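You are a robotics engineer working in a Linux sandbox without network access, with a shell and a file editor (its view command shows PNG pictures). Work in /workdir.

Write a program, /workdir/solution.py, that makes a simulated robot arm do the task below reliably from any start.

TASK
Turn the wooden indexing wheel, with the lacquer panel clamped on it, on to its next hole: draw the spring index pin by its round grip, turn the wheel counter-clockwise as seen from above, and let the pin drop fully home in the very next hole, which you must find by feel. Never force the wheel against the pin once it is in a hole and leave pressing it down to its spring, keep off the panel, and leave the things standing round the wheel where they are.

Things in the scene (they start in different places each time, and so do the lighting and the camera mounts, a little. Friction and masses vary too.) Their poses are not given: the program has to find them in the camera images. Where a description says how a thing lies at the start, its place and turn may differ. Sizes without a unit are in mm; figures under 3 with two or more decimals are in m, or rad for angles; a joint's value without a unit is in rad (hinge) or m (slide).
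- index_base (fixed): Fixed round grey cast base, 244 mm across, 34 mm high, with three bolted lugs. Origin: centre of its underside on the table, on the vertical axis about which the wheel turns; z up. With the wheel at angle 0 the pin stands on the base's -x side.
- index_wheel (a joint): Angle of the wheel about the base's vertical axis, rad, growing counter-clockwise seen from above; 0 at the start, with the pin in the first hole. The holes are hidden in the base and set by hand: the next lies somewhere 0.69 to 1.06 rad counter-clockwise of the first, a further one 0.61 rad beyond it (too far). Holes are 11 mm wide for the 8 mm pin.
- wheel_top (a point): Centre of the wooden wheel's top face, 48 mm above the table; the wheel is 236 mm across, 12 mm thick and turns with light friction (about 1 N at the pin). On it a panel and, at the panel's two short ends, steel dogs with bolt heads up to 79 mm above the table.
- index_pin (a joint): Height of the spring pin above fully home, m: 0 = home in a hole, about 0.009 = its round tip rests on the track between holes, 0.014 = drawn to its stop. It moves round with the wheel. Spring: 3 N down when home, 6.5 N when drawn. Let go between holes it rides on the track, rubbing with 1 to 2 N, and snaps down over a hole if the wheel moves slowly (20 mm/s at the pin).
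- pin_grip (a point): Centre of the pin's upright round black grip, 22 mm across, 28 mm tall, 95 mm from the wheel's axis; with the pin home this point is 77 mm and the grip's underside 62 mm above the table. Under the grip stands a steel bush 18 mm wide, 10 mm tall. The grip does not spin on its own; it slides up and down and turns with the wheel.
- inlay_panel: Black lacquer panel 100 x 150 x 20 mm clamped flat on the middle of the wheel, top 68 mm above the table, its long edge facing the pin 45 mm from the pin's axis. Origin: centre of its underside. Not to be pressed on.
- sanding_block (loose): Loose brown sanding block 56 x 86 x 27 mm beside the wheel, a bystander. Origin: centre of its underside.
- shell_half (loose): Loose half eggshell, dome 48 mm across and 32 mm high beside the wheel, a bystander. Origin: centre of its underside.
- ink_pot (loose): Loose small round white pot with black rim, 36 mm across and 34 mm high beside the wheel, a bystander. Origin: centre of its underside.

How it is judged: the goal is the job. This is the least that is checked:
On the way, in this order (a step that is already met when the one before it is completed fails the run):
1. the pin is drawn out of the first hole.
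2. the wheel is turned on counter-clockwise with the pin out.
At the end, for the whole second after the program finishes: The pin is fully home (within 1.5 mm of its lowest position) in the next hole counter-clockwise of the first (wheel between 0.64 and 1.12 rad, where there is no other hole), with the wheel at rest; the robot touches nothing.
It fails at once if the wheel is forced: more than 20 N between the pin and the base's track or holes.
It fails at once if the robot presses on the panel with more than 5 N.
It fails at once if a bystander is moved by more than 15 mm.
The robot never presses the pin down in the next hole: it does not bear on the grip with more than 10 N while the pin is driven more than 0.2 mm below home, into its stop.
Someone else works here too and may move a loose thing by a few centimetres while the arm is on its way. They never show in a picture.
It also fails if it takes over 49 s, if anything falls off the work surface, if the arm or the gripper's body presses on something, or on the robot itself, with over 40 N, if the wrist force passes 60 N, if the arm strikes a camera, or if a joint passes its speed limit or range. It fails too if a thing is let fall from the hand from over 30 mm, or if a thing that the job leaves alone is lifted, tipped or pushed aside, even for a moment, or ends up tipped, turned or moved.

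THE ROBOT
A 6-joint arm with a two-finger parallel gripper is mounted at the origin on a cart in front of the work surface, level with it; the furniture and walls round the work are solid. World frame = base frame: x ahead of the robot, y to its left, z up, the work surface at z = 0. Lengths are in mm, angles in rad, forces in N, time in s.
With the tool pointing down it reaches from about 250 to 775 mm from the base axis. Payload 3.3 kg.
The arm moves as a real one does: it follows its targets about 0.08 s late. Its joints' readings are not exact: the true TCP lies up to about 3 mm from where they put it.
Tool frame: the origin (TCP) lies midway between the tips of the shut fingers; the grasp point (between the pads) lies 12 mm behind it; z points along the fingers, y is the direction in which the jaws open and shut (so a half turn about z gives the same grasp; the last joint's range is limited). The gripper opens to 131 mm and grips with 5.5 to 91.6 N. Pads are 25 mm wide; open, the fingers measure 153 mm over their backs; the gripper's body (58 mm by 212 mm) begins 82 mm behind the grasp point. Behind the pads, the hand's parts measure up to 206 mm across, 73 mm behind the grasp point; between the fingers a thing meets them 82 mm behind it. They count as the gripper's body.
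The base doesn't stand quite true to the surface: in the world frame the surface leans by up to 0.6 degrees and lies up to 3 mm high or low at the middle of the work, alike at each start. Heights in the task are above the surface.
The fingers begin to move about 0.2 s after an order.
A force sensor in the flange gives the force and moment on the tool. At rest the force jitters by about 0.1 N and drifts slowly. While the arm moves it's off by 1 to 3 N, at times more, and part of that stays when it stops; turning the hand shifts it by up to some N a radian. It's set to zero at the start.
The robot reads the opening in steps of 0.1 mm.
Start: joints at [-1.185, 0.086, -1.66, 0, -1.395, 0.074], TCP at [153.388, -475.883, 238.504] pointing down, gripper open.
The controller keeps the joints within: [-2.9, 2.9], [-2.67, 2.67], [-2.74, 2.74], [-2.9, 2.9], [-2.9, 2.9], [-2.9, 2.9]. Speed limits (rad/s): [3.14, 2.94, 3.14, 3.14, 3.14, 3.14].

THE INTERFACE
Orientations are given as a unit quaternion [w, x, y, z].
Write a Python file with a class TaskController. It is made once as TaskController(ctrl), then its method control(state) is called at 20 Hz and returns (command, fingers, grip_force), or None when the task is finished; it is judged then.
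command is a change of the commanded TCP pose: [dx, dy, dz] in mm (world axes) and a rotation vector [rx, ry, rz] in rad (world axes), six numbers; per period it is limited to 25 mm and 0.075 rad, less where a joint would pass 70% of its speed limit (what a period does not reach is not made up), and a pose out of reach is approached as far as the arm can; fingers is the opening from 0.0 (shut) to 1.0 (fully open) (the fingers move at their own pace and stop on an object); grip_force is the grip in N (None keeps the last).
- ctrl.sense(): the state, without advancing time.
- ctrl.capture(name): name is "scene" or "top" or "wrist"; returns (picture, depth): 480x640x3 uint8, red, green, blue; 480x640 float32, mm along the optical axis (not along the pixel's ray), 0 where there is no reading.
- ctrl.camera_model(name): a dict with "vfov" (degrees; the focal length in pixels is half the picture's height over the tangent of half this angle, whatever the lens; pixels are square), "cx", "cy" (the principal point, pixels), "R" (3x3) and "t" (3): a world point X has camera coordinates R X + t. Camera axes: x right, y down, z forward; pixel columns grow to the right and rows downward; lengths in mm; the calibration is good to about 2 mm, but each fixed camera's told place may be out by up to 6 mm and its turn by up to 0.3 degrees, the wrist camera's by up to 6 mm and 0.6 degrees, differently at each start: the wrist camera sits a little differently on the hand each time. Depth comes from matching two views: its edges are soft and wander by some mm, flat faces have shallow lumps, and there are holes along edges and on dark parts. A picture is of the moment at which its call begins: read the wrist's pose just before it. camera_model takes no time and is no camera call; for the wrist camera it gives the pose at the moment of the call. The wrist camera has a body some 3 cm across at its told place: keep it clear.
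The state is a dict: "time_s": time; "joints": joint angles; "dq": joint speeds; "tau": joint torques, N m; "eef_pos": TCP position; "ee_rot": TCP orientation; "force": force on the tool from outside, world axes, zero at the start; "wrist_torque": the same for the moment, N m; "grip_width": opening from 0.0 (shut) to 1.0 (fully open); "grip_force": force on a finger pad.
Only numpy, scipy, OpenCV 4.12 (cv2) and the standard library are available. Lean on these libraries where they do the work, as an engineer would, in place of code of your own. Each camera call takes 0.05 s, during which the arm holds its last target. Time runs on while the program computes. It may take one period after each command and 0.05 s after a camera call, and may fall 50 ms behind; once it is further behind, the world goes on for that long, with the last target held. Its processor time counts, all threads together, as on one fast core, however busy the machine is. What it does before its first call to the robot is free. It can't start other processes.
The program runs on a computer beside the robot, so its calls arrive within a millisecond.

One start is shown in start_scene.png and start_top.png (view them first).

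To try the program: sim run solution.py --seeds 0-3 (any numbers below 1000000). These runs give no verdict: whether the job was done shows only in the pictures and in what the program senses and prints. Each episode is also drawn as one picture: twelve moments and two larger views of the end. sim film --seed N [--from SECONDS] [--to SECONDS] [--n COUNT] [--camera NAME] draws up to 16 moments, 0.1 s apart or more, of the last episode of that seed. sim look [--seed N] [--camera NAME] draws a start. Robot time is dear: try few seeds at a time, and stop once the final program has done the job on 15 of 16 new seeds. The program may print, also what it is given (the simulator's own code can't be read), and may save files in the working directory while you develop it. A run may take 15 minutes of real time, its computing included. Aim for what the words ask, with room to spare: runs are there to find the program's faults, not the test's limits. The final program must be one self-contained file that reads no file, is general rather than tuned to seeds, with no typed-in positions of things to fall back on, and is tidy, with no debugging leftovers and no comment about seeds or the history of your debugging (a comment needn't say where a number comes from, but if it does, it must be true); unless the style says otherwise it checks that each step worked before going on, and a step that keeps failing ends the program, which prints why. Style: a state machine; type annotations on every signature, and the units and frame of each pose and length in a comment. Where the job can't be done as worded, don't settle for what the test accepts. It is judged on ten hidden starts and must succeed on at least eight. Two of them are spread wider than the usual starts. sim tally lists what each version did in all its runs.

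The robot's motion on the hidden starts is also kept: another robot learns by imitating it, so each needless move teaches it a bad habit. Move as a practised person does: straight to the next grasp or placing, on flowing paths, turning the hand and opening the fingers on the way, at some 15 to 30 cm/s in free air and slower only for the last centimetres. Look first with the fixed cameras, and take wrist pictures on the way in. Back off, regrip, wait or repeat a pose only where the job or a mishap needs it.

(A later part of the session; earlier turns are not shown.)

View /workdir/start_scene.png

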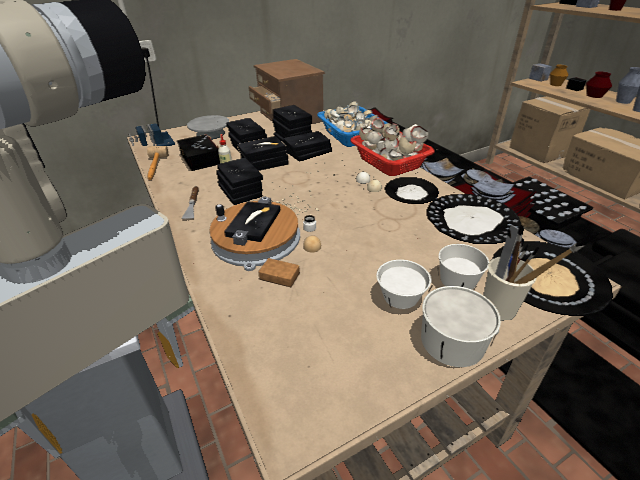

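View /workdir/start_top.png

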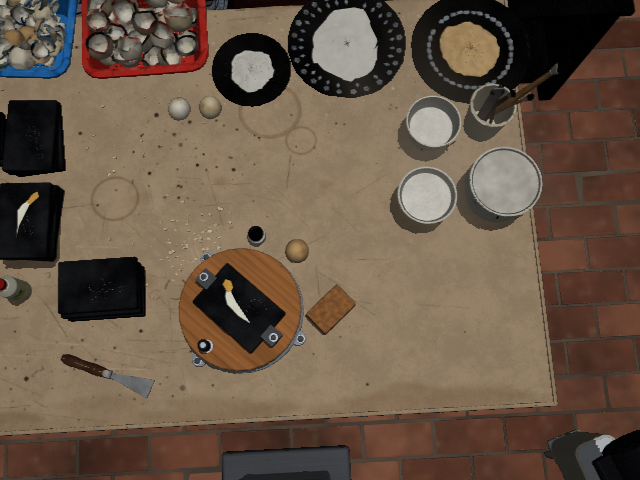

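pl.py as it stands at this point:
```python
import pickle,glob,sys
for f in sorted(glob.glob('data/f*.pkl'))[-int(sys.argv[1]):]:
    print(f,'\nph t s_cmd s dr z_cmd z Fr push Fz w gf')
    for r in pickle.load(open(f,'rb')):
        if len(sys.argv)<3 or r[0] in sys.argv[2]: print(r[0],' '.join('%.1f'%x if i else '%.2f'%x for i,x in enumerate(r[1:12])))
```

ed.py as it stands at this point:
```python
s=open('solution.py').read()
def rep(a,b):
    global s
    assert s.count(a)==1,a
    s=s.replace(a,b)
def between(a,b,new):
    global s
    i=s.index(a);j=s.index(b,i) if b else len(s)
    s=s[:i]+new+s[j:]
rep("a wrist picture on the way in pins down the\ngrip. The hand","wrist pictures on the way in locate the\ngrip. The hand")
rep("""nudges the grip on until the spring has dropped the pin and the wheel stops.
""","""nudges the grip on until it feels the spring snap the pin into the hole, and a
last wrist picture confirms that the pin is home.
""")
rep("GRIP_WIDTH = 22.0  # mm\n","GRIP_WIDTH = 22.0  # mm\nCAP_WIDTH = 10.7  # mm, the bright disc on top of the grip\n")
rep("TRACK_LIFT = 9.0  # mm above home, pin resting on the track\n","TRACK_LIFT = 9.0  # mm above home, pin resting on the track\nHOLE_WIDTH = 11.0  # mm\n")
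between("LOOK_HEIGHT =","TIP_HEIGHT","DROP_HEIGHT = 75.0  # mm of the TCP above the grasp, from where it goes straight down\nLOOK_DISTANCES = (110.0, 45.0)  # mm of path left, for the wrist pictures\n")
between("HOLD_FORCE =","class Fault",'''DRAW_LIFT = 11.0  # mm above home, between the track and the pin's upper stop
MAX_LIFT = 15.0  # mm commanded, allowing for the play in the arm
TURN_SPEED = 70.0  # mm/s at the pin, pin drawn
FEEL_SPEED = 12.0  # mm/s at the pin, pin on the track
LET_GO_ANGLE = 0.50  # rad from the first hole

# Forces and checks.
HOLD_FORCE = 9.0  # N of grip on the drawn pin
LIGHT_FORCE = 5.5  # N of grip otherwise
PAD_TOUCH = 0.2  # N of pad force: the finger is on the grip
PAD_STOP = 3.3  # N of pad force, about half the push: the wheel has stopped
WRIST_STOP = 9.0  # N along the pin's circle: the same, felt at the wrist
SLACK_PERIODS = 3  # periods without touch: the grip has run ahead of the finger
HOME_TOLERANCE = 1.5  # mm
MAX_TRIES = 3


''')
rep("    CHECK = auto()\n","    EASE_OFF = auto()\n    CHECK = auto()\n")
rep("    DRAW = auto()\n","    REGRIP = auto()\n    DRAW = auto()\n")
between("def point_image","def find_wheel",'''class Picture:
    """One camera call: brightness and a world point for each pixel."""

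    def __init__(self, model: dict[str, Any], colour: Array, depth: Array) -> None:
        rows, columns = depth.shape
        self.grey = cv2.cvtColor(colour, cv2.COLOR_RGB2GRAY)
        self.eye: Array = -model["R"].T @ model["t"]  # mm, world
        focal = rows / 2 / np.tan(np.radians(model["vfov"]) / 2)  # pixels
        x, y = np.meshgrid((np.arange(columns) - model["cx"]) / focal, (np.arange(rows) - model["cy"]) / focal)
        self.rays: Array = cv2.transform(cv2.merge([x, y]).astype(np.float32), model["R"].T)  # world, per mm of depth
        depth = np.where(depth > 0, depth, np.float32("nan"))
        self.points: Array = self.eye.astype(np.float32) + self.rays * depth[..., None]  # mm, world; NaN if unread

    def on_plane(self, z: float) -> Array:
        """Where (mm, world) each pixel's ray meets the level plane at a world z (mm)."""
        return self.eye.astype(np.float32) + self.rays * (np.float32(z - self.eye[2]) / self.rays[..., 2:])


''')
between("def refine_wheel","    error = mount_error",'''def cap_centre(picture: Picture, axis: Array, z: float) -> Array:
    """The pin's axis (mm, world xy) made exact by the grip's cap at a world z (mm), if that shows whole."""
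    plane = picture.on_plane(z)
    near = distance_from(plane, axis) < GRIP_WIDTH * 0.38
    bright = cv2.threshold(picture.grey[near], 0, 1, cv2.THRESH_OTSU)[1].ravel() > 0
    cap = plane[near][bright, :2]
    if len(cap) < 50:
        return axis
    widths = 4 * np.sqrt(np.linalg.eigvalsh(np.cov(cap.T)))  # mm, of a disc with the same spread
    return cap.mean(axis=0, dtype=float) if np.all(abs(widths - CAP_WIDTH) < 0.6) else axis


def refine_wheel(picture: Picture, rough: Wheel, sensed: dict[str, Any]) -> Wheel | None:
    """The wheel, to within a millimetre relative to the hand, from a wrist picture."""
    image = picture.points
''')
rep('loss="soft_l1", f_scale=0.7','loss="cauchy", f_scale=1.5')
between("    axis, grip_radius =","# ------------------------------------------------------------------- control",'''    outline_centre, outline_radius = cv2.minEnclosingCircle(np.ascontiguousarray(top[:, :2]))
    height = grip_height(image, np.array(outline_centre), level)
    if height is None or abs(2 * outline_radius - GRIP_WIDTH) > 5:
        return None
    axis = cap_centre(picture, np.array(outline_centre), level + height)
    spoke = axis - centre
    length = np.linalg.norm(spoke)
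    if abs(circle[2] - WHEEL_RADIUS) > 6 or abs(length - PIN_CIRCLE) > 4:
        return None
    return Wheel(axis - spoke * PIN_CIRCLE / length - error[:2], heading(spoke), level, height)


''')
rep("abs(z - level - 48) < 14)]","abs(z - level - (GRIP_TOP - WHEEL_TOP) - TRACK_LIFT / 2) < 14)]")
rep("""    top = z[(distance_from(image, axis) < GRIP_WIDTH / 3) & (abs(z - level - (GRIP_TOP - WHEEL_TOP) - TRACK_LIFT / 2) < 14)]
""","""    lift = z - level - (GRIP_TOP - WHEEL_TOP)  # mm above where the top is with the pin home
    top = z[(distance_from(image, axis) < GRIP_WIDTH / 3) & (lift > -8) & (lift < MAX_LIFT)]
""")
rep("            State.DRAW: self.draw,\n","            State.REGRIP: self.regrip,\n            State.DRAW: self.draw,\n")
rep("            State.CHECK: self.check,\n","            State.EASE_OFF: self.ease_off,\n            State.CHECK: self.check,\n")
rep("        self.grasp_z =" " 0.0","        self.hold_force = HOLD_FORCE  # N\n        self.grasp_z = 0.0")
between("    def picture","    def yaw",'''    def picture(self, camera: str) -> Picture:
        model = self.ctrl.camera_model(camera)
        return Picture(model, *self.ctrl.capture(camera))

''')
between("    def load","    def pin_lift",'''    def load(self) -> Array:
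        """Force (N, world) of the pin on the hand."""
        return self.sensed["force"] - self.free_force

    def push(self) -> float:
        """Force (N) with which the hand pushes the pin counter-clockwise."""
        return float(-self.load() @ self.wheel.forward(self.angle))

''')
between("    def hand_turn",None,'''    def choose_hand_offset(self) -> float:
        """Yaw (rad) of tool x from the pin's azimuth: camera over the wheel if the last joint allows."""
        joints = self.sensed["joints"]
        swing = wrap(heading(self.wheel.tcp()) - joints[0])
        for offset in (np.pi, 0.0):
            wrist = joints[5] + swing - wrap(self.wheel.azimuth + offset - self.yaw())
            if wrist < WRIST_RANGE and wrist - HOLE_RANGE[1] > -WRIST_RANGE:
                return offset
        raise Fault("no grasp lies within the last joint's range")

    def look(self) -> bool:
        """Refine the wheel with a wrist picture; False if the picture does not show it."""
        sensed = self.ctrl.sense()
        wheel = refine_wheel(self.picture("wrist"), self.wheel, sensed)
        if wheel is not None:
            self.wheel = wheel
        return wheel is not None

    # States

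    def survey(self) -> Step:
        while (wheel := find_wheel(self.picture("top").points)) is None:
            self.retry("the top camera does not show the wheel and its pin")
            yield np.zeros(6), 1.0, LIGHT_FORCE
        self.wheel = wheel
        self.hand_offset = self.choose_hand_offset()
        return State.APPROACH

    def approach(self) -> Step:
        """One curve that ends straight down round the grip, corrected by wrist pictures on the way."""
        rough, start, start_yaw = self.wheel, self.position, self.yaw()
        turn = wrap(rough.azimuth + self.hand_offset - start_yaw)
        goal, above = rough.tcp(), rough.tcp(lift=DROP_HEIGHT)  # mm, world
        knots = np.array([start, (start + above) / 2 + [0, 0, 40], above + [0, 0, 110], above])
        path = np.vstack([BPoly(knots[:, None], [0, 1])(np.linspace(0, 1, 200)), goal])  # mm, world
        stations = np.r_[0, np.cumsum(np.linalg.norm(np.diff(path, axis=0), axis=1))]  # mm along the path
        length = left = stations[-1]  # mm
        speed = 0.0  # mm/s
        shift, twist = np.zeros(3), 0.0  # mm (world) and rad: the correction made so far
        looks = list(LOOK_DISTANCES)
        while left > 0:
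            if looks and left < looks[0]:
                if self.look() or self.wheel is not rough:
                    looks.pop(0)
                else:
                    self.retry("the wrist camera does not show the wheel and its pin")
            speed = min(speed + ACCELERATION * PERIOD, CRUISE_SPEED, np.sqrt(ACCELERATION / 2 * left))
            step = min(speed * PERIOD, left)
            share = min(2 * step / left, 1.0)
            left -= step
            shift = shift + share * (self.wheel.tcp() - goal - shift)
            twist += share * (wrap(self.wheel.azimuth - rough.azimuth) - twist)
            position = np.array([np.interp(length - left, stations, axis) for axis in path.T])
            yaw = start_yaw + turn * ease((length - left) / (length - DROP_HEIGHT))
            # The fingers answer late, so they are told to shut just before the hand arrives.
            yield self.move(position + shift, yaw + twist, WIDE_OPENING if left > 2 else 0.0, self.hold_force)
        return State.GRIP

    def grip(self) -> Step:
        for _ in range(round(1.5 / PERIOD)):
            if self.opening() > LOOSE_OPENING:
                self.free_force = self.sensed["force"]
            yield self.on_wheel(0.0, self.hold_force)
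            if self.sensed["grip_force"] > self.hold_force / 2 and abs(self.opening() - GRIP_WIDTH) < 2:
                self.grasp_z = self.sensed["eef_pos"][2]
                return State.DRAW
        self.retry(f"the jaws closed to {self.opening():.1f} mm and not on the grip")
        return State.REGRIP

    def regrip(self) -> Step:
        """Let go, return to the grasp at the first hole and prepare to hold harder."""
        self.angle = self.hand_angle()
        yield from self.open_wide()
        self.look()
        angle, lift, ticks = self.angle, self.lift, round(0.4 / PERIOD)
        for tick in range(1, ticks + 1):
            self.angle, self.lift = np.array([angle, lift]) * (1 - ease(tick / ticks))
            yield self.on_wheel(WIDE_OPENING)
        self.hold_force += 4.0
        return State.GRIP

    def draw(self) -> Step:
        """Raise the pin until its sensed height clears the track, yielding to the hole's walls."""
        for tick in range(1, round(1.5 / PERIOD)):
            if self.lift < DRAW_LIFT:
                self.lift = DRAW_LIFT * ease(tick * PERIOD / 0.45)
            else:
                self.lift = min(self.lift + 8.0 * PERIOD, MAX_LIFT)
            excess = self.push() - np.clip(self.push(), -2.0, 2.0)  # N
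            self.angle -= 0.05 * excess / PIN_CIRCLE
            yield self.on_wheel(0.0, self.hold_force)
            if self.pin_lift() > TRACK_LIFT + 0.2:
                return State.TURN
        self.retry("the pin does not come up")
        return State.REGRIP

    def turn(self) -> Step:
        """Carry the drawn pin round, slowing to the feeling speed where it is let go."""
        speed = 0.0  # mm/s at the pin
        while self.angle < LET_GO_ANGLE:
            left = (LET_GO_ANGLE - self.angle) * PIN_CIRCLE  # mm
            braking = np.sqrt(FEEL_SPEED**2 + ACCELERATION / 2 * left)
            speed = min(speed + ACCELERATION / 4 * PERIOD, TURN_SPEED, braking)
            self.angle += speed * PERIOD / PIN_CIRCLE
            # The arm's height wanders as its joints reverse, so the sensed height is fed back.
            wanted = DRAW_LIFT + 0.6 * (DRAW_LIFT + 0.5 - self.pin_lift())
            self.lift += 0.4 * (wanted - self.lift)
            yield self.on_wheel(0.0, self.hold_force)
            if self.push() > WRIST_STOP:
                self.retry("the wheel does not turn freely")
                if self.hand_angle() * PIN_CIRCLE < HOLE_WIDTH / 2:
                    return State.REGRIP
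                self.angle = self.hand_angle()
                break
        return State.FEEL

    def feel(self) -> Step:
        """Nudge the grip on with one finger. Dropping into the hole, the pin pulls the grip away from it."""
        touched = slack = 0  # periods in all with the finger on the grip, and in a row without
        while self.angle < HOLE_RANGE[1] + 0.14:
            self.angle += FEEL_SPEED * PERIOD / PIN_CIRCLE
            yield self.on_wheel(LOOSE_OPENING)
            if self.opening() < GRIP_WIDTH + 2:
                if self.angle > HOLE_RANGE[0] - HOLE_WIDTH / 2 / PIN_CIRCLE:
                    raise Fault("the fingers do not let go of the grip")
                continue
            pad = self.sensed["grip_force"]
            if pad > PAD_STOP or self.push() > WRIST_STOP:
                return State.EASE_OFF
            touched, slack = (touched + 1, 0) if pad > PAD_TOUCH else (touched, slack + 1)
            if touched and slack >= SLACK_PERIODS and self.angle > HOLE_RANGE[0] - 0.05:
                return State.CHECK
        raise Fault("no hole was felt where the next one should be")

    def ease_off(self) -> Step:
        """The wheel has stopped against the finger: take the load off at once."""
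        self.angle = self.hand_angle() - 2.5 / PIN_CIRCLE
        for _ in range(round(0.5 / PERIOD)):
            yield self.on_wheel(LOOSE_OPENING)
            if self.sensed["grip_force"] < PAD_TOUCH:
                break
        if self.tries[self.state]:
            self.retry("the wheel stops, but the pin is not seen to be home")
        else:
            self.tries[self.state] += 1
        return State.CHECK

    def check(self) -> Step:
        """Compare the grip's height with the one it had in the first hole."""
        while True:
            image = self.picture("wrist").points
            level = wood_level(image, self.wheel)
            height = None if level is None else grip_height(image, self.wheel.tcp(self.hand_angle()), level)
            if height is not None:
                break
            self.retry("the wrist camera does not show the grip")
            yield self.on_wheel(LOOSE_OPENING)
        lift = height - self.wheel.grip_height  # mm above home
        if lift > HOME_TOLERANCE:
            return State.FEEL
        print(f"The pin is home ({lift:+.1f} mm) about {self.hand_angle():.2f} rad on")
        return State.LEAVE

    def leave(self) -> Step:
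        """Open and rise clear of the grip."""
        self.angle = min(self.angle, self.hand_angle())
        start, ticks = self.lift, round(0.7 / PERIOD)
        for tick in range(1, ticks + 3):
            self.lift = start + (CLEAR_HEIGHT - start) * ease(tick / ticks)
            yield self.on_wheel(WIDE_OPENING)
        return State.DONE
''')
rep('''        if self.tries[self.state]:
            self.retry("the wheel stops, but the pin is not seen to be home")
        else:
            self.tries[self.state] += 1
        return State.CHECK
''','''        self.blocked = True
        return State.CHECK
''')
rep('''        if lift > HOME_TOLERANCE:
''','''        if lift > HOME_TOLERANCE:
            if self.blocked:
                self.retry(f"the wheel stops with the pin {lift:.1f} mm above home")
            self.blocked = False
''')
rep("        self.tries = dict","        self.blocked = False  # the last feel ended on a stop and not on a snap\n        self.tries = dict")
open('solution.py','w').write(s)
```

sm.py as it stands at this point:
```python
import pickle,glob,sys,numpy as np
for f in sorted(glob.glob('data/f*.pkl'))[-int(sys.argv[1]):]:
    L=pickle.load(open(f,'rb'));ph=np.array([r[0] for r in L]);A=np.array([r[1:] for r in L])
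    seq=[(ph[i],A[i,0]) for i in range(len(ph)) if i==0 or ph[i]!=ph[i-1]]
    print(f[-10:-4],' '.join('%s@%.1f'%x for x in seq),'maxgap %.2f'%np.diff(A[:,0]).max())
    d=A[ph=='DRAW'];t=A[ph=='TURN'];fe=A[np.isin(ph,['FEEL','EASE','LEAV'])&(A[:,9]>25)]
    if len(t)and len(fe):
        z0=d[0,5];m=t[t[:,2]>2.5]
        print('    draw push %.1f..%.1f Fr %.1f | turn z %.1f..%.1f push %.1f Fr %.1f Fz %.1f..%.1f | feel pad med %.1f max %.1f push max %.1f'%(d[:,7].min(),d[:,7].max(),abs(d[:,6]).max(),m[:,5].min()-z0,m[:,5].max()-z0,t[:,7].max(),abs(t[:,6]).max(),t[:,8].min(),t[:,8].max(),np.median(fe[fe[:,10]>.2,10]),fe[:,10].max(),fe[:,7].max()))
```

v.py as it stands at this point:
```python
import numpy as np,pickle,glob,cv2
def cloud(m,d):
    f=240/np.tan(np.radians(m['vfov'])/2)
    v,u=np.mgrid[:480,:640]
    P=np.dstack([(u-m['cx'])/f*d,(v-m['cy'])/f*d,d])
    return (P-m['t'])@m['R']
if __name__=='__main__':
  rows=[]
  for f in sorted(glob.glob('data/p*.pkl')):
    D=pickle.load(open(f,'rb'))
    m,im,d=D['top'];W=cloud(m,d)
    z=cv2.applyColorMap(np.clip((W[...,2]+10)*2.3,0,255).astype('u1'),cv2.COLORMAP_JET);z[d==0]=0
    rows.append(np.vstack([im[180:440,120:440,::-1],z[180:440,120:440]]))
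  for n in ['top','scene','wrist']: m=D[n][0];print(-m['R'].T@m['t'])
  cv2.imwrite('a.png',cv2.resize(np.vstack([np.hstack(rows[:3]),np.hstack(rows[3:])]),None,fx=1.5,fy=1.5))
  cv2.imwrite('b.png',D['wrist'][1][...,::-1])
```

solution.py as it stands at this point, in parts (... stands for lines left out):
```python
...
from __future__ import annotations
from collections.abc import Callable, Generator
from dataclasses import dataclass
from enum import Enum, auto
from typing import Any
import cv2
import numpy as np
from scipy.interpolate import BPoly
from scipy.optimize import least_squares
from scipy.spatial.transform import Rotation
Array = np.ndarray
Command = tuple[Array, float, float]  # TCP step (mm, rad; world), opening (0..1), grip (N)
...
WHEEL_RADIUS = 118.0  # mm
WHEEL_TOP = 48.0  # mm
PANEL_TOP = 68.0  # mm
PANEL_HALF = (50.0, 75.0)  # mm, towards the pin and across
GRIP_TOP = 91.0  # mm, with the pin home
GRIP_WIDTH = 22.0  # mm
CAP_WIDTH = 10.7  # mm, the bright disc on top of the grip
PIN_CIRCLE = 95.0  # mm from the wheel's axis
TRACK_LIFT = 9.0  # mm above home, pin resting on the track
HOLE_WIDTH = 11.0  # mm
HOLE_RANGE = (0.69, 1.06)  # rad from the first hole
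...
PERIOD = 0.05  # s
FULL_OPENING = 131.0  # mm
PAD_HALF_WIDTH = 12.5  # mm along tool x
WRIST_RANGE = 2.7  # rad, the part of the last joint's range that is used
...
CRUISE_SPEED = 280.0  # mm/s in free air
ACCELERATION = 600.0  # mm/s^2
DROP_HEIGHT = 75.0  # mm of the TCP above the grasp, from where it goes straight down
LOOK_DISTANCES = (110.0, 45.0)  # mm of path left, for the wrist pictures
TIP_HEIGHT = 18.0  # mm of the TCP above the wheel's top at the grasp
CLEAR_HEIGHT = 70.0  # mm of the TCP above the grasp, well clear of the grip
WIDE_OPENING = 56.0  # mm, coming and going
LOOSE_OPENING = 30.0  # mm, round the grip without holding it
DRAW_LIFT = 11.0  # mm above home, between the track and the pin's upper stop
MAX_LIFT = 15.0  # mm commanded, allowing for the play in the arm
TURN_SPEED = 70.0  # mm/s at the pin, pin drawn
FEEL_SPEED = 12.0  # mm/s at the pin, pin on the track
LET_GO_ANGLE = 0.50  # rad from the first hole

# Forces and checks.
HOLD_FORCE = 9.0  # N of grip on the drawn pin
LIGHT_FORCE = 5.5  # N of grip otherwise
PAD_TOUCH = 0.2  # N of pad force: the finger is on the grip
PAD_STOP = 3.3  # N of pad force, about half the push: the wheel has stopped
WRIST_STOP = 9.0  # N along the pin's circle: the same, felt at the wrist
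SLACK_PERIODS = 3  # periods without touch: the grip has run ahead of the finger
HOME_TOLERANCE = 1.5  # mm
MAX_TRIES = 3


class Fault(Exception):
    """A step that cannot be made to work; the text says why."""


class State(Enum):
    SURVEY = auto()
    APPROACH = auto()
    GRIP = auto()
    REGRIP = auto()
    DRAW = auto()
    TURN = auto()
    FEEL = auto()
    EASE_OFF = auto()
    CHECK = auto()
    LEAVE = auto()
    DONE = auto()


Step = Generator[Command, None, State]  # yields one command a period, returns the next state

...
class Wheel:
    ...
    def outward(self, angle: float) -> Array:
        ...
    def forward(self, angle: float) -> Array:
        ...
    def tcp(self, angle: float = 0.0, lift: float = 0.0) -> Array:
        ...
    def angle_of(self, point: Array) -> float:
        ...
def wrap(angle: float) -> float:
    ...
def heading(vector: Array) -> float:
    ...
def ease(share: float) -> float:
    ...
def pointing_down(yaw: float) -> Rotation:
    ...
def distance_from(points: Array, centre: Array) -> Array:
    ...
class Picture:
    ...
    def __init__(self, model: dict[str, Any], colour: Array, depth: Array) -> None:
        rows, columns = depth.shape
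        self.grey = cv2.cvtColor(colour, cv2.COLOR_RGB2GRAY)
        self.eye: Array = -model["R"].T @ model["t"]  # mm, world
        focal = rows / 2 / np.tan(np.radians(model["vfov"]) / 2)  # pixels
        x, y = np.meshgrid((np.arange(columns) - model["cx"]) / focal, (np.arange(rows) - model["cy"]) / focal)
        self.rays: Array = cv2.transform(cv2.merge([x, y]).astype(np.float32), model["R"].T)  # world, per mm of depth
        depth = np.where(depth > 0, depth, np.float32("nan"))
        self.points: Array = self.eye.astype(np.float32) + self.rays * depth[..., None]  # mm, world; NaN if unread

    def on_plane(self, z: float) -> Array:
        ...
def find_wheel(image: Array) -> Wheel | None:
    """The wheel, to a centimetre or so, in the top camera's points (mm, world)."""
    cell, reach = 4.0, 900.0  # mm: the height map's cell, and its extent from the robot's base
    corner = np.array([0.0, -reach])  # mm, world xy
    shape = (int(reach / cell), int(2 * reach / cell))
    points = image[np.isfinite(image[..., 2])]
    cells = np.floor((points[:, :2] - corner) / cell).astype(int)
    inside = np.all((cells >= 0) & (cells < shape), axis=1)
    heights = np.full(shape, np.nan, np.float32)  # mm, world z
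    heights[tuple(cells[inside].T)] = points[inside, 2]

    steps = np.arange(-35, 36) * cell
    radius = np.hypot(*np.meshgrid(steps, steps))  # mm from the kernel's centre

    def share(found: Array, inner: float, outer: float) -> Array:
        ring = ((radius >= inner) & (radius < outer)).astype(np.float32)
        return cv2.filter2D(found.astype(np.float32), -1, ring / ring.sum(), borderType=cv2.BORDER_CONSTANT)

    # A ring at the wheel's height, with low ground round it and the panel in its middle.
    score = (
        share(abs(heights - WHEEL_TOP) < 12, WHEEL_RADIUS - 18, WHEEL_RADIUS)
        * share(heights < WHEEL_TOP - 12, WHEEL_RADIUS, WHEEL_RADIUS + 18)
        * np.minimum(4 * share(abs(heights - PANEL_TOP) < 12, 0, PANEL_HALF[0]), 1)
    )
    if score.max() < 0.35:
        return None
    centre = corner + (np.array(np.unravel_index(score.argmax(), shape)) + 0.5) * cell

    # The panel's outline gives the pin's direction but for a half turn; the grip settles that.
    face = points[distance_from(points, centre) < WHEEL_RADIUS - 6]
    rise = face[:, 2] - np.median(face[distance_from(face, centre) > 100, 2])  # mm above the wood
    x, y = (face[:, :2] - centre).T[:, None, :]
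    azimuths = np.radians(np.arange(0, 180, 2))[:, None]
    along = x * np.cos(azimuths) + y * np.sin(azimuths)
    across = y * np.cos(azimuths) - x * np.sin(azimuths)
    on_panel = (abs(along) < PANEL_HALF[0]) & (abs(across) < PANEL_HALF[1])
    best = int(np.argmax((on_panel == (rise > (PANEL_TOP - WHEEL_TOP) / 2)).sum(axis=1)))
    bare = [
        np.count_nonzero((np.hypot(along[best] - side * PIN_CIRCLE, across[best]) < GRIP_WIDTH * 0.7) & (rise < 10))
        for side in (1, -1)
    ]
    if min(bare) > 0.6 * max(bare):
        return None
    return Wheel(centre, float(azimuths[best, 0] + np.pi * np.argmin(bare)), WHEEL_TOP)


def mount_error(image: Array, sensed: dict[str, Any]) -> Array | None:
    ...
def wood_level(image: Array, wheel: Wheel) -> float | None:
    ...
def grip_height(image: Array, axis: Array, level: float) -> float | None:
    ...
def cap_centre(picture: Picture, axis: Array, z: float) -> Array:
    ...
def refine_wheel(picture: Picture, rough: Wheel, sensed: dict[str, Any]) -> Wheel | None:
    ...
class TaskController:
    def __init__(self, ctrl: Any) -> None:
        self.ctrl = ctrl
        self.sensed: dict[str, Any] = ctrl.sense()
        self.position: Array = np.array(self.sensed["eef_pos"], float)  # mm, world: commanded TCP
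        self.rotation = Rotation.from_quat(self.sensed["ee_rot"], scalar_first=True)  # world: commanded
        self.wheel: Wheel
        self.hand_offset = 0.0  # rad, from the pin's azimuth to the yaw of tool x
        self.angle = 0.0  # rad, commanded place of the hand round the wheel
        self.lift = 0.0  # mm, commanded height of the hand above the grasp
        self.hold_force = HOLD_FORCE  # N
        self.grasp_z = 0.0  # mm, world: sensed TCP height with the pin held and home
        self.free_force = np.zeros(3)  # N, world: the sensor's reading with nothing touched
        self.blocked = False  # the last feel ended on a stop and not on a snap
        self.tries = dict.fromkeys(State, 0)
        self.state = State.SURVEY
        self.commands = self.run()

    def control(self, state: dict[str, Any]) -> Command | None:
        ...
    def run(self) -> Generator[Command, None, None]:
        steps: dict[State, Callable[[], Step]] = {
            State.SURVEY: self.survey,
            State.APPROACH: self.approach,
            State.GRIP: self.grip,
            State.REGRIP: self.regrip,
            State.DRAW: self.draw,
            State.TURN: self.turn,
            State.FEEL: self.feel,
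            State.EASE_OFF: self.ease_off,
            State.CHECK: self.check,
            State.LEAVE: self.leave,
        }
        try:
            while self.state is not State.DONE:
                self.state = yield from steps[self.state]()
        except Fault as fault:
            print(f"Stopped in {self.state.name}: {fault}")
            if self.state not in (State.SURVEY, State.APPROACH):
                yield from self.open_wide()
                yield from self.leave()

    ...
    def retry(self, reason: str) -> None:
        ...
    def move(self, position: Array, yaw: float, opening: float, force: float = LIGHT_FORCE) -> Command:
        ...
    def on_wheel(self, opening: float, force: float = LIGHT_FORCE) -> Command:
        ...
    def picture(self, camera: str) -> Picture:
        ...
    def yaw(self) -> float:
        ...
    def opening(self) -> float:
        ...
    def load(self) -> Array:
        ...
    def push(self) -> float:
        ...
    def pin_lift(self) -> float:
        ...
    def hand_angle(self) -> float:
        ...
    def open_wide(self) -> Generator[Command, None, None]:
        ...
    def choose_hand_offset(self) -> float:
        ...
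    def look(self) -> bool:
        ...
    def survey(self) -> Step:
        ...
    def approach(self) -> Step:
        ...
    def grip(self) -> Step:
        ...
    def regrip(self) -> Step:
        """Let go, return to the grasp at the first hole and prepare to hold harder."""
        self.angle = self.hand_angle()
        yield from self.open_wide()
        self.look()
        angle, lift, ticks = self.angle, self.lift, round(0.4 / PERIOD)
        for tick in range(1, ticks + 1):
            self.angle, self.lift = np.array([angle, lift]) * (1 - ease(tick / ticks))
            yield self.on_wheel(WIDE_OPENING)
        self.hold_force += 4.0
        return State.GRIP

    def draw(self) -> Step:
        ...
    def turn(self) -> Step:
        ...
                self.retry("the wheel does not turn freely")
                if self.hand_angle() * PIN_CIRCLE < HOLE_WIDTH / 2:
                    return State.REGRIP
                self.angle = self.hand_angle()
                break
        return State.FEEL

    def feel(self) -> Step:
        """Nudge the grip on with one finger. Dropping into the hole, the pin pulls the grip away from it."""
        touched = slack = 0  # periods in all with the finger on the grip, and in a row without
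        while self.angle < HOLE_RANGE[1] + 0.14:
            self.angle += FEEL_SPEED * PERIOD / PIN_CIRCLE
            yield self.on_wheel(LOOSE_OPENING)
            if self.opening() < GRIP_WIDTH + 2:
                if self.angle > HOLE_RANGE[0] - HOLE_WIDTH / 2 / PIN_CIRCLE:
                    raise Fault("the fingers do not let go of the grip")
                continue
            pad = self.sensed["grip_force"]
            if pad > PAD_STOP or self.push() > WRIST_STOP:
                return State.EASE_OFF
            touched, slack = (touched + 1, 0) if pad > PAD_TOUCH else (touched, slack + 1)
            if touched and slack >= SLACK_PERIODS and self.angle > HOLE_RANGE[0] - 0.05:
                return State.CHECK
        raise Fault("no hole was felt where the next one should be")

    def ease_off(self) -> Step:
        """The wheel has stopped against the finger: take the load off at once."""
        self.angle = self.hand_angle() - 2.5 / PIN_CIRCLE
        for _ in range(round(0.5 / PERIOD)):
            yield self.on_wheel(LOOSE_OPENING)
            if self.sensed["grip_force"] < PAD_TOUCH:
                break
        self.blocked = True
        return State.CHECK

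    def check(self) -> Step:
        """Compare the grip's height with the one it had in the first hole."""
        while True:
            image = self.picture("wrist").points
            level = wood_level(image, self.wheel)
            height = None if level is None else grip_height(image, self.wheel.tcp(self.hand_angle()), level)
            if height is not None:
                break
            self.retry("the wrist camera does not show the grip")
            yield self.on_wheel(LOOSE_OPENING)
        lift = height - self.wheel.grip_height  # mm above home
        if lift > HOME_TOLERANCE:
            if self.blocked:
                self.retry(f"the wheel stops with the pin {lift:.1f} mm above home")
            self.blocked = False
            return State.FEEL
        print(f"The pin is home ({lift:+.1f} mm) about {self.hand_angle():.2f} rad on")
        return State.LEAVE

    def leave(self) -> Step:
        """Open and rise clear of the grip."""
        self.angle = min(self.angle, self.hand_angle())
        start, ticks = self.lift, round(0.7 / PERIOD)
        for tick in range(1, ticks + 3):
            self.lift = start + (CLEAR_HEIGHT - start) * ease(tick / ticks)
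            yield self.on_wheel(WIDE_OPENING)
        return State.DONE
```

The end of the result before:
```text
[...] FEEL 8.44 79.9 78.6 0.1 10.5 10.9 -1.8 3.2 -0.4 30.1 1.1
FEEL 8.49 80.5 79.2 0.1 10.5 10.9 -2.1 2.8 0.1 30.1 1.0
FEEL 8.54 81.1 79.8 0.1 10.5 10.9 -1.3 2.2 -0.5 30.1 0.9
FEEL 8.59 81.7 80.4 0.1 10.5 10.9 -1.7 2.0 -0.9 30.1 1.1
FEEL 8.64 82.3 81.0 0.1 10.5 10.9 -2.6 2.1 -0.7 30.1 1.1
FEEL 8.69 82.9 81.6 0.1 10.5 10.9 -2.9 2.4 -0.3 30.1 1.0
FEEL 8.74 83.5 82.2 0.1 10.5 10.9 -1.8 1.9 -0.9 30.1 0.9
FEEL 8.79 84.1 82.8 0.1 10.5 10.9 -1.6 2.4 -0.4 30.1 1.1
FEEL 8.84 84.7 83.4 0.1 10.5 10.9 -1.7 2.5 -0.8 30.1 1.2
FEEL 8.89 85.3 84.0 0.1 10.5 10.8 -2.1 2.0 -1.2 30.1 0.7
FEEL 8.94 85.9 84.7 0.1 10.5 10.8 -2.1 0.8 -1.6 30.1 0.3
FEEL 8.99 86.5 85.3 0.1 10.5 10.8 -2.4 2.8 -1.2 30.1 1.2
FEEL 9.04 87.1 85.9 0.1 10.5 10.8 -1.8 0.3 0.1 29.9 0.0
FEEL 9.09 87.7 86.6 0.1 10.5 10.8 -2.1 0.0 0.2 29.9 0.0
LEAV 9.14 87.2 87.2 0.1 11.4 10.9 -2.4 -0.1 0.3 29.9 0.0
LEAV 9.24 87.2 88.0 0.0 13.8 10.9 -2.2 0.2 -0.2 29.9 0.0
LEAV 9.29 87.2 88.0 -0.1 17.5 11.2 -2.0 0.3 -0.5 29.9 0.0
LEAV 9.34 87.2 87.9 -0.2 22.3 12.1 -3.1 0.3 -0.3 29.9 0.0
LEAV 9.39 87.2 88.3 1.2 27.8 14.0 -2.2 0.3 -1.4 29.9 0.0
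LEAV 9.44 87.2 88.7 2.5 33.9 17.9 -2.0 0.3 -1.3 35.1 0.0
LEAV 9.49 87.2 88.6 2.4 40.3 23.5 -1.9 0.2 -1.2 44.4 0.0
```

```bash
cd /workdir; cat > ed2.py <<'E'
exec(open('ed.py').read().split('rep("a wrist')[0])
rep("PAD_STOP = 3.3  # N of pad force, about half the push: the wheel has stopped","PAD_STOP = 2.9  # N of pad force (about half the push) over two periods: the wheel has stopped")
rep("HOME_TOLERANCE = 1.5","HOME_TOLERANCE = 1.0")
rep("MAX_TRIES = 3","MAX_TRIES = 4")
rep("    EASE_OFF = auto()\n","")
rep("            State.EASE_OFF: self.ease_off,\n","")
rep("        self.blocked = False  # the last feel ended on a stop and not on a snap\n","")
rep("        yield from self.open_wide()\n        self.look()\n","        yield from self.open_wide()\n")
between("    def feel","    def leave",'''    def feel(self) -> Step:
        """Nudge the grip on with one finger. Dropping into the hole, the pin pulls the grip away from it."""
        touched, slack = False, 0  # the finger has met the grip; periods since it last did
        pad = 0.0  # N
        while self.angle < HOLE_RANGE[1] + 0.14:
            self.angle += FEEL_SPEED * PERIOD / PIN_CIRCLE
            yield self.on_wheel(LOOSE_OPENING)
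            near_hole = self.angle > HOLE_RANGE[0] - HOLE_WIDTH / 2 / PIN_CIRCLE
            if self.opening() < GRIP_WIDTH + 2:
                if near_hole:
                    raise Fault("the fingers do not let go of the grip")
                continue
            last_pad, pad = pad, self.sensed["grip_force"]
            touched, slack = (True, 0) if pad > PAD_TOUCH else (touched, slack + 1)
            if touched and near_hole and slack >= SLACK_PERIODS:
                self.angle = self.hand_angle()
                return State.CHECK
            if (pad + last_pad) / 2 > PAD_STOP or self.push() > WRIST_STOP:
                self.angle = self.hand_angle() - BACK_OFF / PIN_CIRCLE
                return State.CHECK
        raise Fault("no hole was felt where the next one should be")

    def check(self) -> Step:
        """Open while the spring seats the pin, then compare the grip's height with that in the first hole."""
        yield from self.open_wide()
        image = self.picture("wrist").points
        level = wood_level(image, self.wheel)
        height = None if level is None else grip_height(image, self.wheel.tcp(self.hand_angle()), level)
        if height is None:
            self.retry("the wrist camera does not show the grip")
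            return State.CHECK
        lift = height - self.wheel.grip_height  # mm above home
        if lift < HOME_TOLERANCE:
            if self.hand_angle() < HOLE_RANGE[0] / 2:
                raise Fault("the pin is still in the first hole")
            print(f"The pin is home (seen at {lift:+.1f} mm), about {self.hand_angle():.2f} rad on")
            return State.LEAVE
        self.retry(f"the pin stands {lift:.1f} mm above home")
        self.angle -= BACK_OFF / PIN_CIRCLE
        for _ in range(round(0.5 / PERIOD)):
            yield self.on_wheel(LOOSE_OPENING)
        return State.FEEL

''')
rep('''        """Open and rise clear of the grip."""
        self.angle = min(self.angle, self.hand_angle())
''','''        """Rise clear of the grip."""
''')
rep("LET_GO_ANGLE = 0.50  # rad from the first hole\n","LET_GO_ANGLE = 0.50  # rad from the first hole\nBACK_OFF = 2.5  # mm along the pin's circle, to take the finger off the grip\n")
open('solution.py','w').write(s)
E
python3 ed2.py; sed -i "s/'EASE'/'CHEC'/" sm.py; cat solution.py tail.py > dev.py; sim run dev.py --seeds 6-13 | grep -v 'drawn\|log '; python3 sm.py 8
cat > pads.py <<'E'
import pickle,glob,sys
for f in sorted(glob.glob('data/f*.pkl'))[-int(sys.argv[1]):]:
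    L=pickle.load(open(f,'rb'));print(f[-10:-4],' '.join(('%.1f' if r[0]=='FEEL' else '[%.1f]')%r[11] for r in [r for r in L if r[0] in('FEEL','CHEC')][-24:]), 'leave max',max([r[11] for r in L if r[0]=='LEAV'],default=-1))
E
python3 pads.py 8
```

```text
seed 6: ran (13.25 s, 0.4 s of it while the program computed)
  peaks (forces smoothed over 0.04 s; joint_speed as a share of its limit): {'wrist_N': 9.21, 'joint_speed': 0.27}
  printed:
    cap [-0.48  0.06] look True [577.46   8.17  71.19] 2.577 42.3
    cap [-0.38  0.26] look True [577.44   7.66  71.22] 2.573 42.3
    The pin is home (seen at -0.0 mm), about 1.07 rad on
seed 7: ran (11.67 s, 0.42 s of it while the program computed)
  peaks (forces smoothed over 0.04 s; joint_speed as a share of its limit): {'wrist_N': 7.87, 'joint_speed': 0.26}
  printed:
    cap [0.54 1.08] look True [623.63 167.73  67.6 ] 2.234 42.9
    cap [0.32 0.43] look True [623.99 167.43  67.87] 2.235 42.5
    The pin is home (seen at -0.3 mm), about 0.82 rad on
seed 8: ran (12.76 s, 0.41 s of it while the program computed)
  peaks (forces smoothed over 0.04 s; joint_speed as a share of its limit): {'wrist_N': 12.44, 'joint_speed': 0.28}
  printed:
    cap [0. 0.] look True [492.44  41.39  68.25] 2.903 42.1
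    cap [-0.13  0.18] look True [492.11  42.25  68.31] 2.892 42.2
    The pin is home (seen at -0.5 mm), about 1.02 rad on
seed 9: ran (12.24 s, 0.44 s of it while the program computed)
  peaks (forces smoothed over 0.04 s; joint_speed as a share of its limit): {'wrist_N': 10.22, 'joint_speed': 0.28}
  printed:
    cap [0. 0.] look True [463.82  17.44  69.  ] -3.072 41.7
    cap [-0.06  0.16] look True [463.07  17.98  68.77] -3.081 41.7
    The pin is home (seen at +0.2 mm), about 0.97 rad on
seed 10: ran (11.52 s, 0.07 s of it while the program computed)
  peaks (forces smoothed over 0.04 s; joint_speed as a share of its limit): {'wrist_N': 8.13, 'joint_speed': 0.25}
  printed:
    cap [0.11 0.4 ] look True [490.56 136.91  63.  ] 1.983 42.4
    cap [-0.27  0.48] look True [490.2  136.49  63.07] 1.982 42.4
    The pin is home (seen at -0.9 mm), about 0.90 rad on
seed 11: ran (10.3 s)
  peaks (forces smoothed over 0.04 s; joint_speed as a share of its limit): {'wrist_N': 10.33, 'joint_speed': 0.26}
  printed:
    cap [0. 0.] look True [547.11  83.53  62.97] 2.199 42.5
    cap [0. 0.] look True [547.72  84.15  63.51] 2.19 42.6
    The pin is home (seen at -0.5 mm), about 0.76 rad on
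seed 12: ran (10.95 s, 0.25 s of it while the program computed)
  peaks (forces smoothed over 0.04 s; joint_speed as a share of its limit): {'wrist_N': 8.0, 'joint_speed': 0.27}
  printed:
    cap [-0.17  0.63] look True [444.89  78.34  70.67] 2.086 42.2
    cap [-0.08  0.41] look True [444.75  77.88  70.48] 2.086 42.2
    The pin is home (seen at -0.1 mm), about 0.84 rad on
seed 13: ran (10.86 s, 0.36 s of it while the program computed)
  peaks (forces smoothed over 0.04 s; joint_speed as a share of its limit): {'wrist_N': 7.9, 'joint_speed': 0.25}
  printed:
    cap [-0.02  0.55] look True [641.68 137.59  70.39] 2.043 42.0
    cap [0.18 0.27] look True [641.84 137.82  70.45] 2.04 42.0
    The pin is home (seen at -0.1 mm), about 0.74 rad on
8 run
408306 APPR@0.0 GRIP@4.9 DRAW@5.1 TURN@5.7 FEEL@6.7 CHEC@9.2 LEAV@9.5 DONE@10.4 maxgap 0.53
    draw push -0.4..3.2 Fr 2.9 | turn z 12.0..13.0 push 1.1 Fr 3.6 Fz -8.0..-6.0 | feel pad med 1.1 max 2.3 push max 5.1
342989 APPR@0.0 GRIP@4.3 DRAW@4.5 TURN@5.3 FEEL@6.4 CHEC@10.8 LEAV@11.1 DONE@11.9 maxgap 0.50
    draw push -1.7..2.2 Fr 7.2 | turn z 10.7..11.1 push 1.7 Fr 5.9 Fz -6.9..-5.2 | feel pad med 1.1 max 3.2 push max 5.5
074982 APPR@0.0 GRIP@4.1 DRAW@4.4 TURN@5.1 FEEL@6.1 CHEC@9.8 LEAV@10.1 DONE@10.9 maxgap 0.54
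    draw push -0.8..1.2 Fr 7.9 | turn z 9.8..11.3 push 2.0 Fr 9.1 Fz -7.1..-5.9 | feel pad med 1.2 max 2.4 push max 6.4
076749 APPR@0.0 GRIP@4.2 DRAW@4.5 TURN@5.2 FEEL@6.3 CHEC@10.3 LEAV@10.6 DONE@11.5 maxgap 0.51
    draw push 0.1..1.8 Fr 7.1 | turn z 10.2..11.2 push 1.7 Fr 11.9 Fz -7.4..-6.2 | feel pad med 1.4 max 2.1 push max 5.9
971408 APPR@0.0 GRIP@4.2 DRAW@4.4 TURN@4.9 FEEL@6.0 CHEC@9.1 LEAV@9.4 DONE@10.2 maxgap 0.17
    draw push -0.8..2.9 Fr 2.0 | turn z 12.0..13.0 push 1.9 Fr 3.3 Fz -8.7..-6.1 | feel pad med 1.1 max 2.1 push max 3.7
810889 APPR@0.0 GRIP@4.0 DRAW@4.2 TURN@4.8 FEEL@5.8 CHEC@7.8 LEAV@8.2 DONE@9.0 maxgap 0.10
    draw push 0.4..4.0 Fr 2.6 | turn z 12.1..12.8 push 2.9 Fr 7.7 Fz -7.8..-6.2 | feel pad med 1.0 max 1.8 push max 4.7
729603 APPR@0.0 GRIP@4.1 DRAW@4.3 TURN@4.8 FEEL@5.9 CHEC@8.5 LEAV@8.8 DONE@9.7 maxgap 0.35
    draw push -1.1..2.6 Fr 3.1 | turn z 12.2..12.9 push 1.5 Fr 5.0 Fz -8.7..-6.5 | feel pad med 1.1 max 2.2 push max 4.9
585422 APPR@0.0 GRIP@4.8 DRAW@5.0 TURN@5.6 FEEL@6.6 CHEC@8.4 LEAV@8.7 DONE@9.6 maxgap 0.46
    draw push -0.6..3.8 Fr 2.4 | turn z 11.9..12.9 push 1.7 Fr 3.7 Fz -8.1..-5.7 | feel pad med 1.4 max 2.1 push max 3.7
408306 0.7 1.7 0.6 1.2 1.0 0.9 1.0 0.9 0.9 0.9 1.0 0.9 0.8 0.4 0.1 0.2 0.0 0.0 [0.0] [0.0] [0.0] [0.0] [0.0] [0.0] leave max 0.0
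342989 1.7 0.8 1.4 1.0 0.9 0.8 0.9 1.3 0.9 0.9 1.6 0.7 0.6 0.7 0.0 0.4 0.0 0.0 [0.0] [0.0] [0.0] [0.0] [0.0] [0.0] leave max 0.0
074982 1.3 2.3 1.8 1.2 2.1 1.8 1.2 1.5 0.9 1.3 1.1 1.2 1.9 0.2 0.5 0.4 0.0 0.0 [0.0] [0.0] [0.0] [0.0] [0.0] [0.0] leave max 0.0
076749 1.3 0.6 1.2 1.3 0.5 1.4 0.8 1.2 1.3 0.7 1.3 0.8 0.7 1.4 0.2 1.2 0.1 0.0 [0.0] [0.0] [0.0] [0.0] [0.0] [0.0] leave max 0.0
971408 1.0 1.2 1.1 0.9 1.0 1.1 1.0 1.0 1.2 1.0 0.9 0.7 0.7 1.2 0.1 0.5 0.0 0.0 [0.0] [0.0] [0.0] [0.0] [0.0] [0.0] leave max 0.0
810889 1.1 0.7 1.6 0.6 1.5 1.1 0.7 1.6 0.6 1.0 1.0 0.7 0.9 0.7 0.7 0.9 0.0 0.0 [0.0] [0.0] [0.0] [0.0] [0.0] [0.0] leave max 0.0
729603 1.2 0.9 0.9 1.1 0.9 1.0 1.0 0.9 1.1 1.0 1.0 1.1 1.0 0.8 0.8 0.9 0.1 0.0 [0.0] [0.0] [0.0] [0.0] [0.0] [0.0] leave max 0.0
585422 1.5 1.0 1.6 0.9 1.5 1.6 1.1 1.9 0.9 1.2 1.4 1.3 0.7 1.7 0.6 0.3 0.0 0.0 [0.0] [0.0] [0.0] [0.0] [0.0] [0.0] leave max 0.0
```

```bash
cd /workdir; cat > ed3.py <<'E'
exec(open('ed.py').read().split('rep("a wrist')[0])
rep("        self.ctrl = ctrl\n","        cv2.setNumThreads(1)  # the images are small, and every thread's time counts\n        self.ctrl = ctrl\n")
rep("""    x, y = (face[:, :2] - centre).T[:, None, :]
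    azimuths = np.radians(np.arange(0, 180, 2))[:, None]
""","""    x, y = (face[:, :2] - centre).astype(np.float32).T[:, None, :]  # mm from the axis, world directions
    azimuths = np.radians(np.arange(0, 180, 2, dtype=np.float32))[:, None]
""")
rep("""        x, y = np.meshgrid((np.arange(columns) - model["cx"]) / focal, (np.arange(rows) - model["cy"]) / focal)
        self.rays: Array = cv2.transform(cv2.merge([x, y]).astype(np.float32), model["R"].T)  # world, per mm of depth
""","""        x = ((np.arange(columns) - model["cx"]) / focal).astype(np.float32)
        y = ((np.arange(rows) - model["cy"]) / focal).astype(np.float32)
        self.rays: Array = cv2.transform(cv2.merge(np.meshgrid(x, y)), model["R"].T)  # world, per mm of depth
""")
open('solution.py','w').write(s)
E
python3 ed3.py; python3 - <<'E'
import solution as S,pickle,glob,time,numpy as np,cv2
cv2.setNumThreads(1)
for f in sorted(glob.glob('data/p*.pkl')):
    D=pickle.load(open(f,'rb'))['top'];t=time.process_time();P=S.Picture(*D);t1=time.process_time();print(S.find_wheel(P.points),t1-t,time.process_time()-t1)
E
(cat solution.py tail.py; echo 'SLACK_PERIODS=99') > devA.py
(cat solution.py tail.py; cat <<'E'
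_B2=TaskController
class TaskController(_B2):
    n=0;m=0
    def choose_hand_offset(s): return 0.0
    def control(s,st):
        if s.state is State.FEEL and s.angle>.65 and s.n<3: s.n+=1; st=dict(st,grip_force=0.0)
        return super().control(st)
E
) > devB.py
(cat solution.py tail.py; cat <<'E'
_B2=TaskController
class TaskController(_B2):
    def pin_lift(s):
        return super().pin_lift()+(6 if s.hold_force<10 else 0)
    def on_wheel(s,o,f=LIGHT_FORCE):
        if s.hold_force<10: s.lift=min(s.lift,4.5)
        return super().on_wheel(o,f)
E
) > devC.py
for x in "A 8" "B 9" "C 5"; do set -- $x; sim run dev$1.py --seeds $2 | grep -v 'drawn\|log '; python3 sm.py 1; python3 pads.py 1; done;  python3 pl.py 1 DRAW,TURN,REGR | head -60
```

```text
Wheel(centre=array([502.,  22.]), azimuth=3.7699112017923078, top=48.0, grip_height=43.0) 0.025218511999999915 0.1636376100000001
Wheel(centre=array([634., -26.]), azimuth=2.9321532249450684, top=48.0, grip_height=43.0) 0.011129069999999963 0.22276862600000014
Wheel(centre=array([554., -58.]), azimuth=1.3613568544387817, top=48.0, grip_height=43.0) 0.013712257999999977 0.1575849840000001
Wheel(centre=array([ 542., -106.]), azimuth=1.675516128540039, top=48.0, grip_height=43.0) 0.015967434000000003 0.20754001199999994
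Wheel(centre=array([650., -54.]), azimuth=2.164208173751831, top=48.0, grip_height=43.0) 0.014108537999999893 0.13487811500000002
Wheel(centre=array([526.,  30.]), azimuth=2.1293017864227295, top=48.0, grip_height=43.0) 0.010004840000000126 0.17614569599999985
seed 8: ran (12.9 s)
  peaks (forces smoothed over 0.04 s; joint_speed as a share of its limit): {'wrist_N': 12.48, 'joint_speed': 0.28}
  printed:
    cap [0.05 1.16] look True [492.32  42.74  68.27] 2.89 42.1
    cap [0.12 0.4 ] look True [492.09  42.25  68.31] 2.894 42.1
    The pin is home (seen at -0.5 mm), about 1.06 rad on
1 run
513655 APPR@0.0 GRIP@3.8 DRAW@4.0 TURN@4.8 FEEL@5.8 CHEC@10.4 LEAV@10.8 DONE@11.6 maxgap 0.10
    draw push -0.2..1.8 Fr 7.0 | turn z 10.2..11.3 push 1.9 Fr 12.3 Fz -7.7..-5.8 | feel pad med 1.3 max 3.5 push max 7.8
513655 0.9 0.8 1.3 0.0 0.8 0.0 0.0 0.0 0.0 0.0 0.0 0.7 0.7 0.6 0.5 0.5 1.0 2.6 [3.5] [3.4] [2.9] [1.2] [0.4] [0.0] leave max 0.0
seed 9: stopped at 10.61 s: the force at the wrist passed 60 N (10.61 s)
  peaks (forces smoothed over 0.04 s; joint_speed as a share of its limit): {'wrist_N': 68.48, 'joint_speed': 0.61}
  printed:
    cap [-0.06  1.34] look True [462.77  18.43  68.91] -3.075 42.0
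    look False [462.77  18.43  68.91] -3.075 42.0
    GRIP: the jaws closed to 0.5 mm and not on the grip; trying again
    GRIP: the jaws closed to 0.5 mm and not on the grip; trying again
    GRIP: the jaws closed to 0.5 mm and not on the grip; trying again
1 run
513655 APPR@0.0 GRIP@3.8 DRAW@4.0 TURN@4.8 FEEL@5.8 CHEC@10.4 LEAV@10.8 DONE@11.6 maxgap 0.10
    draw push -0.2..1.8 Fr 7.0 | turn z 10.2..11.3 push 1.9 Fr 12.3 Fz -7.7..-5.8 | feel pad med 1.3 max 3.5 push max 7.8
513655 0.9 0.8 1.3 0.0 0.8 0.0 0.0 0.0 0.0 0.0 0.0 0.7 0.7 0.6 0.5 0.5 1.0 2.6 [3.5] [3.4] [2.9] [1.2] [0.4] [0.0] leave max 0.0
seed 5: ran (12.05 s, 0.05 s of it while the program computed)
  peaks (forces smoothed over 0.04 s; joint_speed as a share of its limit): {'wrist_N': 11.45, 'joint_speed': 0.26}
  printed:
    cap [-0.26  0.27] look True [589.95  20.48  65.57] 2.178 42.2
    cap [-0.    0.18] look True [589.82  20.3   65.38] 2.178 42.1
    TURN: the wheel does not turn freely; trying again
    The pin is home (seen at -0.2 mm), about 0.73 rad on
1 run
668527 APPR@0.0 GRIP@4.0 DRAW@4.2 TURN@4.8 REGR@5.2 GRIP@5.9 DRAW@6.3 TURN@6.8 FEEL@7.8 CHEC@9.6 LEAV@9.9 DONE@10.8 maxgap 0.15
    draw push -2.9..5.3 Fr 4.3 | turn z 12.5..13.1 push 1.8 Fr 6.4 Fz -7.9..-5.1 | feel pad med 1.3 max 2.7 push max 5.1
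668527 2.7 0.3 2.1 0.9 1.3 1.4 0.7 1.6 0.2 2.0 0.8 1.2 1.0 0.6 1.2 0.6 0.0 0.0 [0.0] [0.0] [0.0] [0.0] [0.0] [0.0] leave max 0.0
data/f1799217816360668527.pkl 
ph t s_cmd s dr z_cmd z Fr push Fz w gf
DRAW 4.25 0.0 0.1 -0.2 0.4 0.3 0.3 0.5 0.5 21.8 9.3
DRAW 4.30 0.0 0.1 -0.2 1.4 0.3 0.5 0.0 0.3 21.8 9.0
DRAW 4.35 0.0 0.1 -0.2 2.9 0.3 0.4 0.1 0.1 21.8 9.0
DRAW 4.40 0.0 0.1 -0.2 4.5 0.3 0.3 0.3 0.3 21.8 9.0
DRAW 4.45 0.0 0.1 -0.1 4.5 0.2 0.5 0.4 0.2 21.8 9.0
DRAW 4.50 0.0 0.4 -0.1 4.5 0.4 -2.2 1.7 -4.4 21.8 9.0
DRAW 4.55 0.0 0.8 -0.0 4.5 0.8 -2.9 1.7 -4.1 21.8 9.0
DRAW 4.60 -0.0 1.1 -0.0 4.5 1.2 -3.5 2.4 -4.1 21.8 9.0
DRAW 4.65 -0.1 1.2 0.0 4.5 1.6 -4.3 2.7 -4.6 21.8 9.0
DRAW 4.70 -0.1 1.2 -0.0 4.5 2.1 -3.2 2.4 -4.5 21.8 9.0
DRAW 4.75 -0.1 1.2 -0.0 4.5 2.7 -2.1 2.2 -4.6 21.8 9.0
DRAW 4.80 -0.1 1.2 -0.0 4.5 3.1 -2.0 1.3 -5.3 21.8 9.0
TURN 4.85 0.3 1.1 -0.1 4.5 3.5 -1.4 0.8 -5.2 21.8 9.0
TURN 4.90 1.0 1.1 -0.1 4.5 3.7 -1.3 0.6 -5.1 21.8 9.0
TURN 4.95 2.2 1.1 -0.1 4.5 4.0 0.2 0.4 -5.4 21.8 9.0
TURN 5.00 3.7 1.1 -0.2 4.5 4.6 3.7 -0.4 -5.9 21.8 9.0
TURN 5.05 5.5 1.1 -0.4 4.5 5.5 6.4 0.7 -5.8 21.8 9.0
TURN 5.10 7.8 2.0 -0.3 4.5 6.1 4.5 1.8 -6.1 21.8 9.0
REGR 5.15 3.1 3.1 -0.4 4.5 6.5 1.5 12.7 -6.7 21.8 9.0
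REGR 5.20 3.1 3.8 -0.6 4.5 7.2 3.7 8.6 -2.4 21.9 5.9
REGR 5.25 3.1 3.8 -0.7 4.5 7.4 2.3 1.1 -3.7 21.9 5.5
REGR 5.30 3.1 3.5 -0.8 4.5 7.6 3.0 1.9 -5.3 21.9 5.5
REGR 5.35 3.1 3.4 -0.9 4.5 7.4 4.1 2.2 -3.4 21.9 5.5
REGR 5.40 3.1 3.3 -1.0 4.5 7.4 0.8 0.6 -1.4 26.9 0.0
REGR 5.45 3.1 3.2 -1.1 4.5 7.3 -0.0 0.5 -0.9 36.2 0.0
REGR 5.50 3.0 3.1 -1.2 4.3 7.0 -0.2 0.3 -0.6 47.1 0.0
REGR 5.55 2.6 3.2 -1.1 3.8 6.6 -0.6 0.4 -1.0 52.8 0.0
REGR 5.60 2.1 3.3 -1.0 3.1 6.1 -0.6 0.4 -0.8 54.9 0.0
REGR 5.65 1.5 3.3 -1.0 2.2 5.4 0.2 -0.5 -0.8 55.6 0.0
REGR 5.70 1.0 3.4 -1.0 1.4 4.6 -0.5 0.2 -0.4 55.9 0.0
REGR 5.75 0.5 3.4 -1.0 0.7 3.6 0.0 0.5 -0.0 56.0 0.0
REGR 5.80 0.1 3.2 -0.8 0.2 2.5 -0.3 -0.4 0.2 56.0 0.0
REGR 5.85 0.0 2.9 -0.4 0.0 1.5 -0.5 -0.1 0.7 56.0 0.0
DRAW 6.30 -0.2 0.4 -0.2 0.4 0.0 2.0 5.3 -0.6 21.6 13.1
DRAW 6.35 -0.1 0.2 -0.1 1.4 0.1 2.0 -2.5 -1.3 21.6 13.0
DRAW 6.40 -0.1 0.2 -0.1 2.9 0.1 1.9 -2.3 -0.9 21.6 13.0
DRAW 6.45 -0.1 0.2 -0.1 4.6 0.1 2.0 -2.9 -2.0 21.6 13.0
DRAW 6.50 -0.1 0.2 -0.1 6.4 0.2 1.9 -1.4 -3.8 21.6 13.0
DRAW 6.55 -0.1 0.3 -0.0 8.1 1.0 0.9 -0.9 -4.8 21.6 13.0
DRAW 6.60 -0.1 0.3 -0.0 9.6 2.7 0.7 -0.5 -5.7 21.6 13.0
DRAW 6.65 -0.1 0.3 -0.0 10.6 4.9 0.5 -0.3 -5.3 21.6 13.0
DRAW 6.70 -0.1 0.3 -0.1 11.0 7.2 1.7 -1.4 -5.1 21.6 13.0
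DRAW 6.75 -0.1 0.3 -0.1 11.4 9.1 0.8 -2.5 -5.9 21.6 13.0
TURN 6.80 0.3 0.3 -0.1 11.5 10.3 1.7 -2.7 -6.5 21.6 13.0
TURN 6.85 1.1 0.3 -0.0 11.5 11.0 1.6 -1.6 -7.0 21.6 13.0
TURN 6.90 2.2 0.2 -0.1 11.3 11.4 2.3 -2.8 -7.5 21.6 13.0
TURN 6.95 3.7 0.2 -0.1 11.1 12.0 4.0 -3.6 -7.9 21.6 13.0
TURN 7.00 5.6 0.2 -0.1 10.8 12.7 3.2 -2.3 -7.3 21.6 13.0
TURN 7.05 7.8 0.8 0.2 10.5 13.2 -2.4 -1.1 -7.2 21.6 13.0
TURN 7.10 10.4 2.1 0.3 10.2 13.4 -3.9 -0.9 -7.0 21.6 13.0
TURN 7.15 13.4 4.0 0.3 10.1 13.3 -2.8 -1.4 -6.6 21.6 13.0
TURN 7.20 16.8 6.3 0.3 10.1 13.1 -2.3 -0.9 -6.4 21.6 13.0
TURN 7.25 20.3 9.1 0.2 10.1 12.9 -4.1 -1.3 -5.7 21.6 13.0
TURN 7.30 23.8 12.4 0.2 10.2 12.7 -3.0 -1.3 -6.4 21.6 13.0
TURN 7.35 27.3 15.9 0.1 10.2 12.8 -2.5 -0.9 -6.4 21.6 13.0
TURN 7.40 30.8 19.4 0.1 10.2 12.9 -3.6 -2.1 -6.3 21.6 13.0
TURN 7.45 34.3 22.9 0.0 10.2 13.0 -2.0 -1.9 -6.8 21.6 13.0
TURN 7.50 37.5 26.5 -0.0 10.2 13.0 -2.3 -0.3 -6.5 21.6 13.0
```

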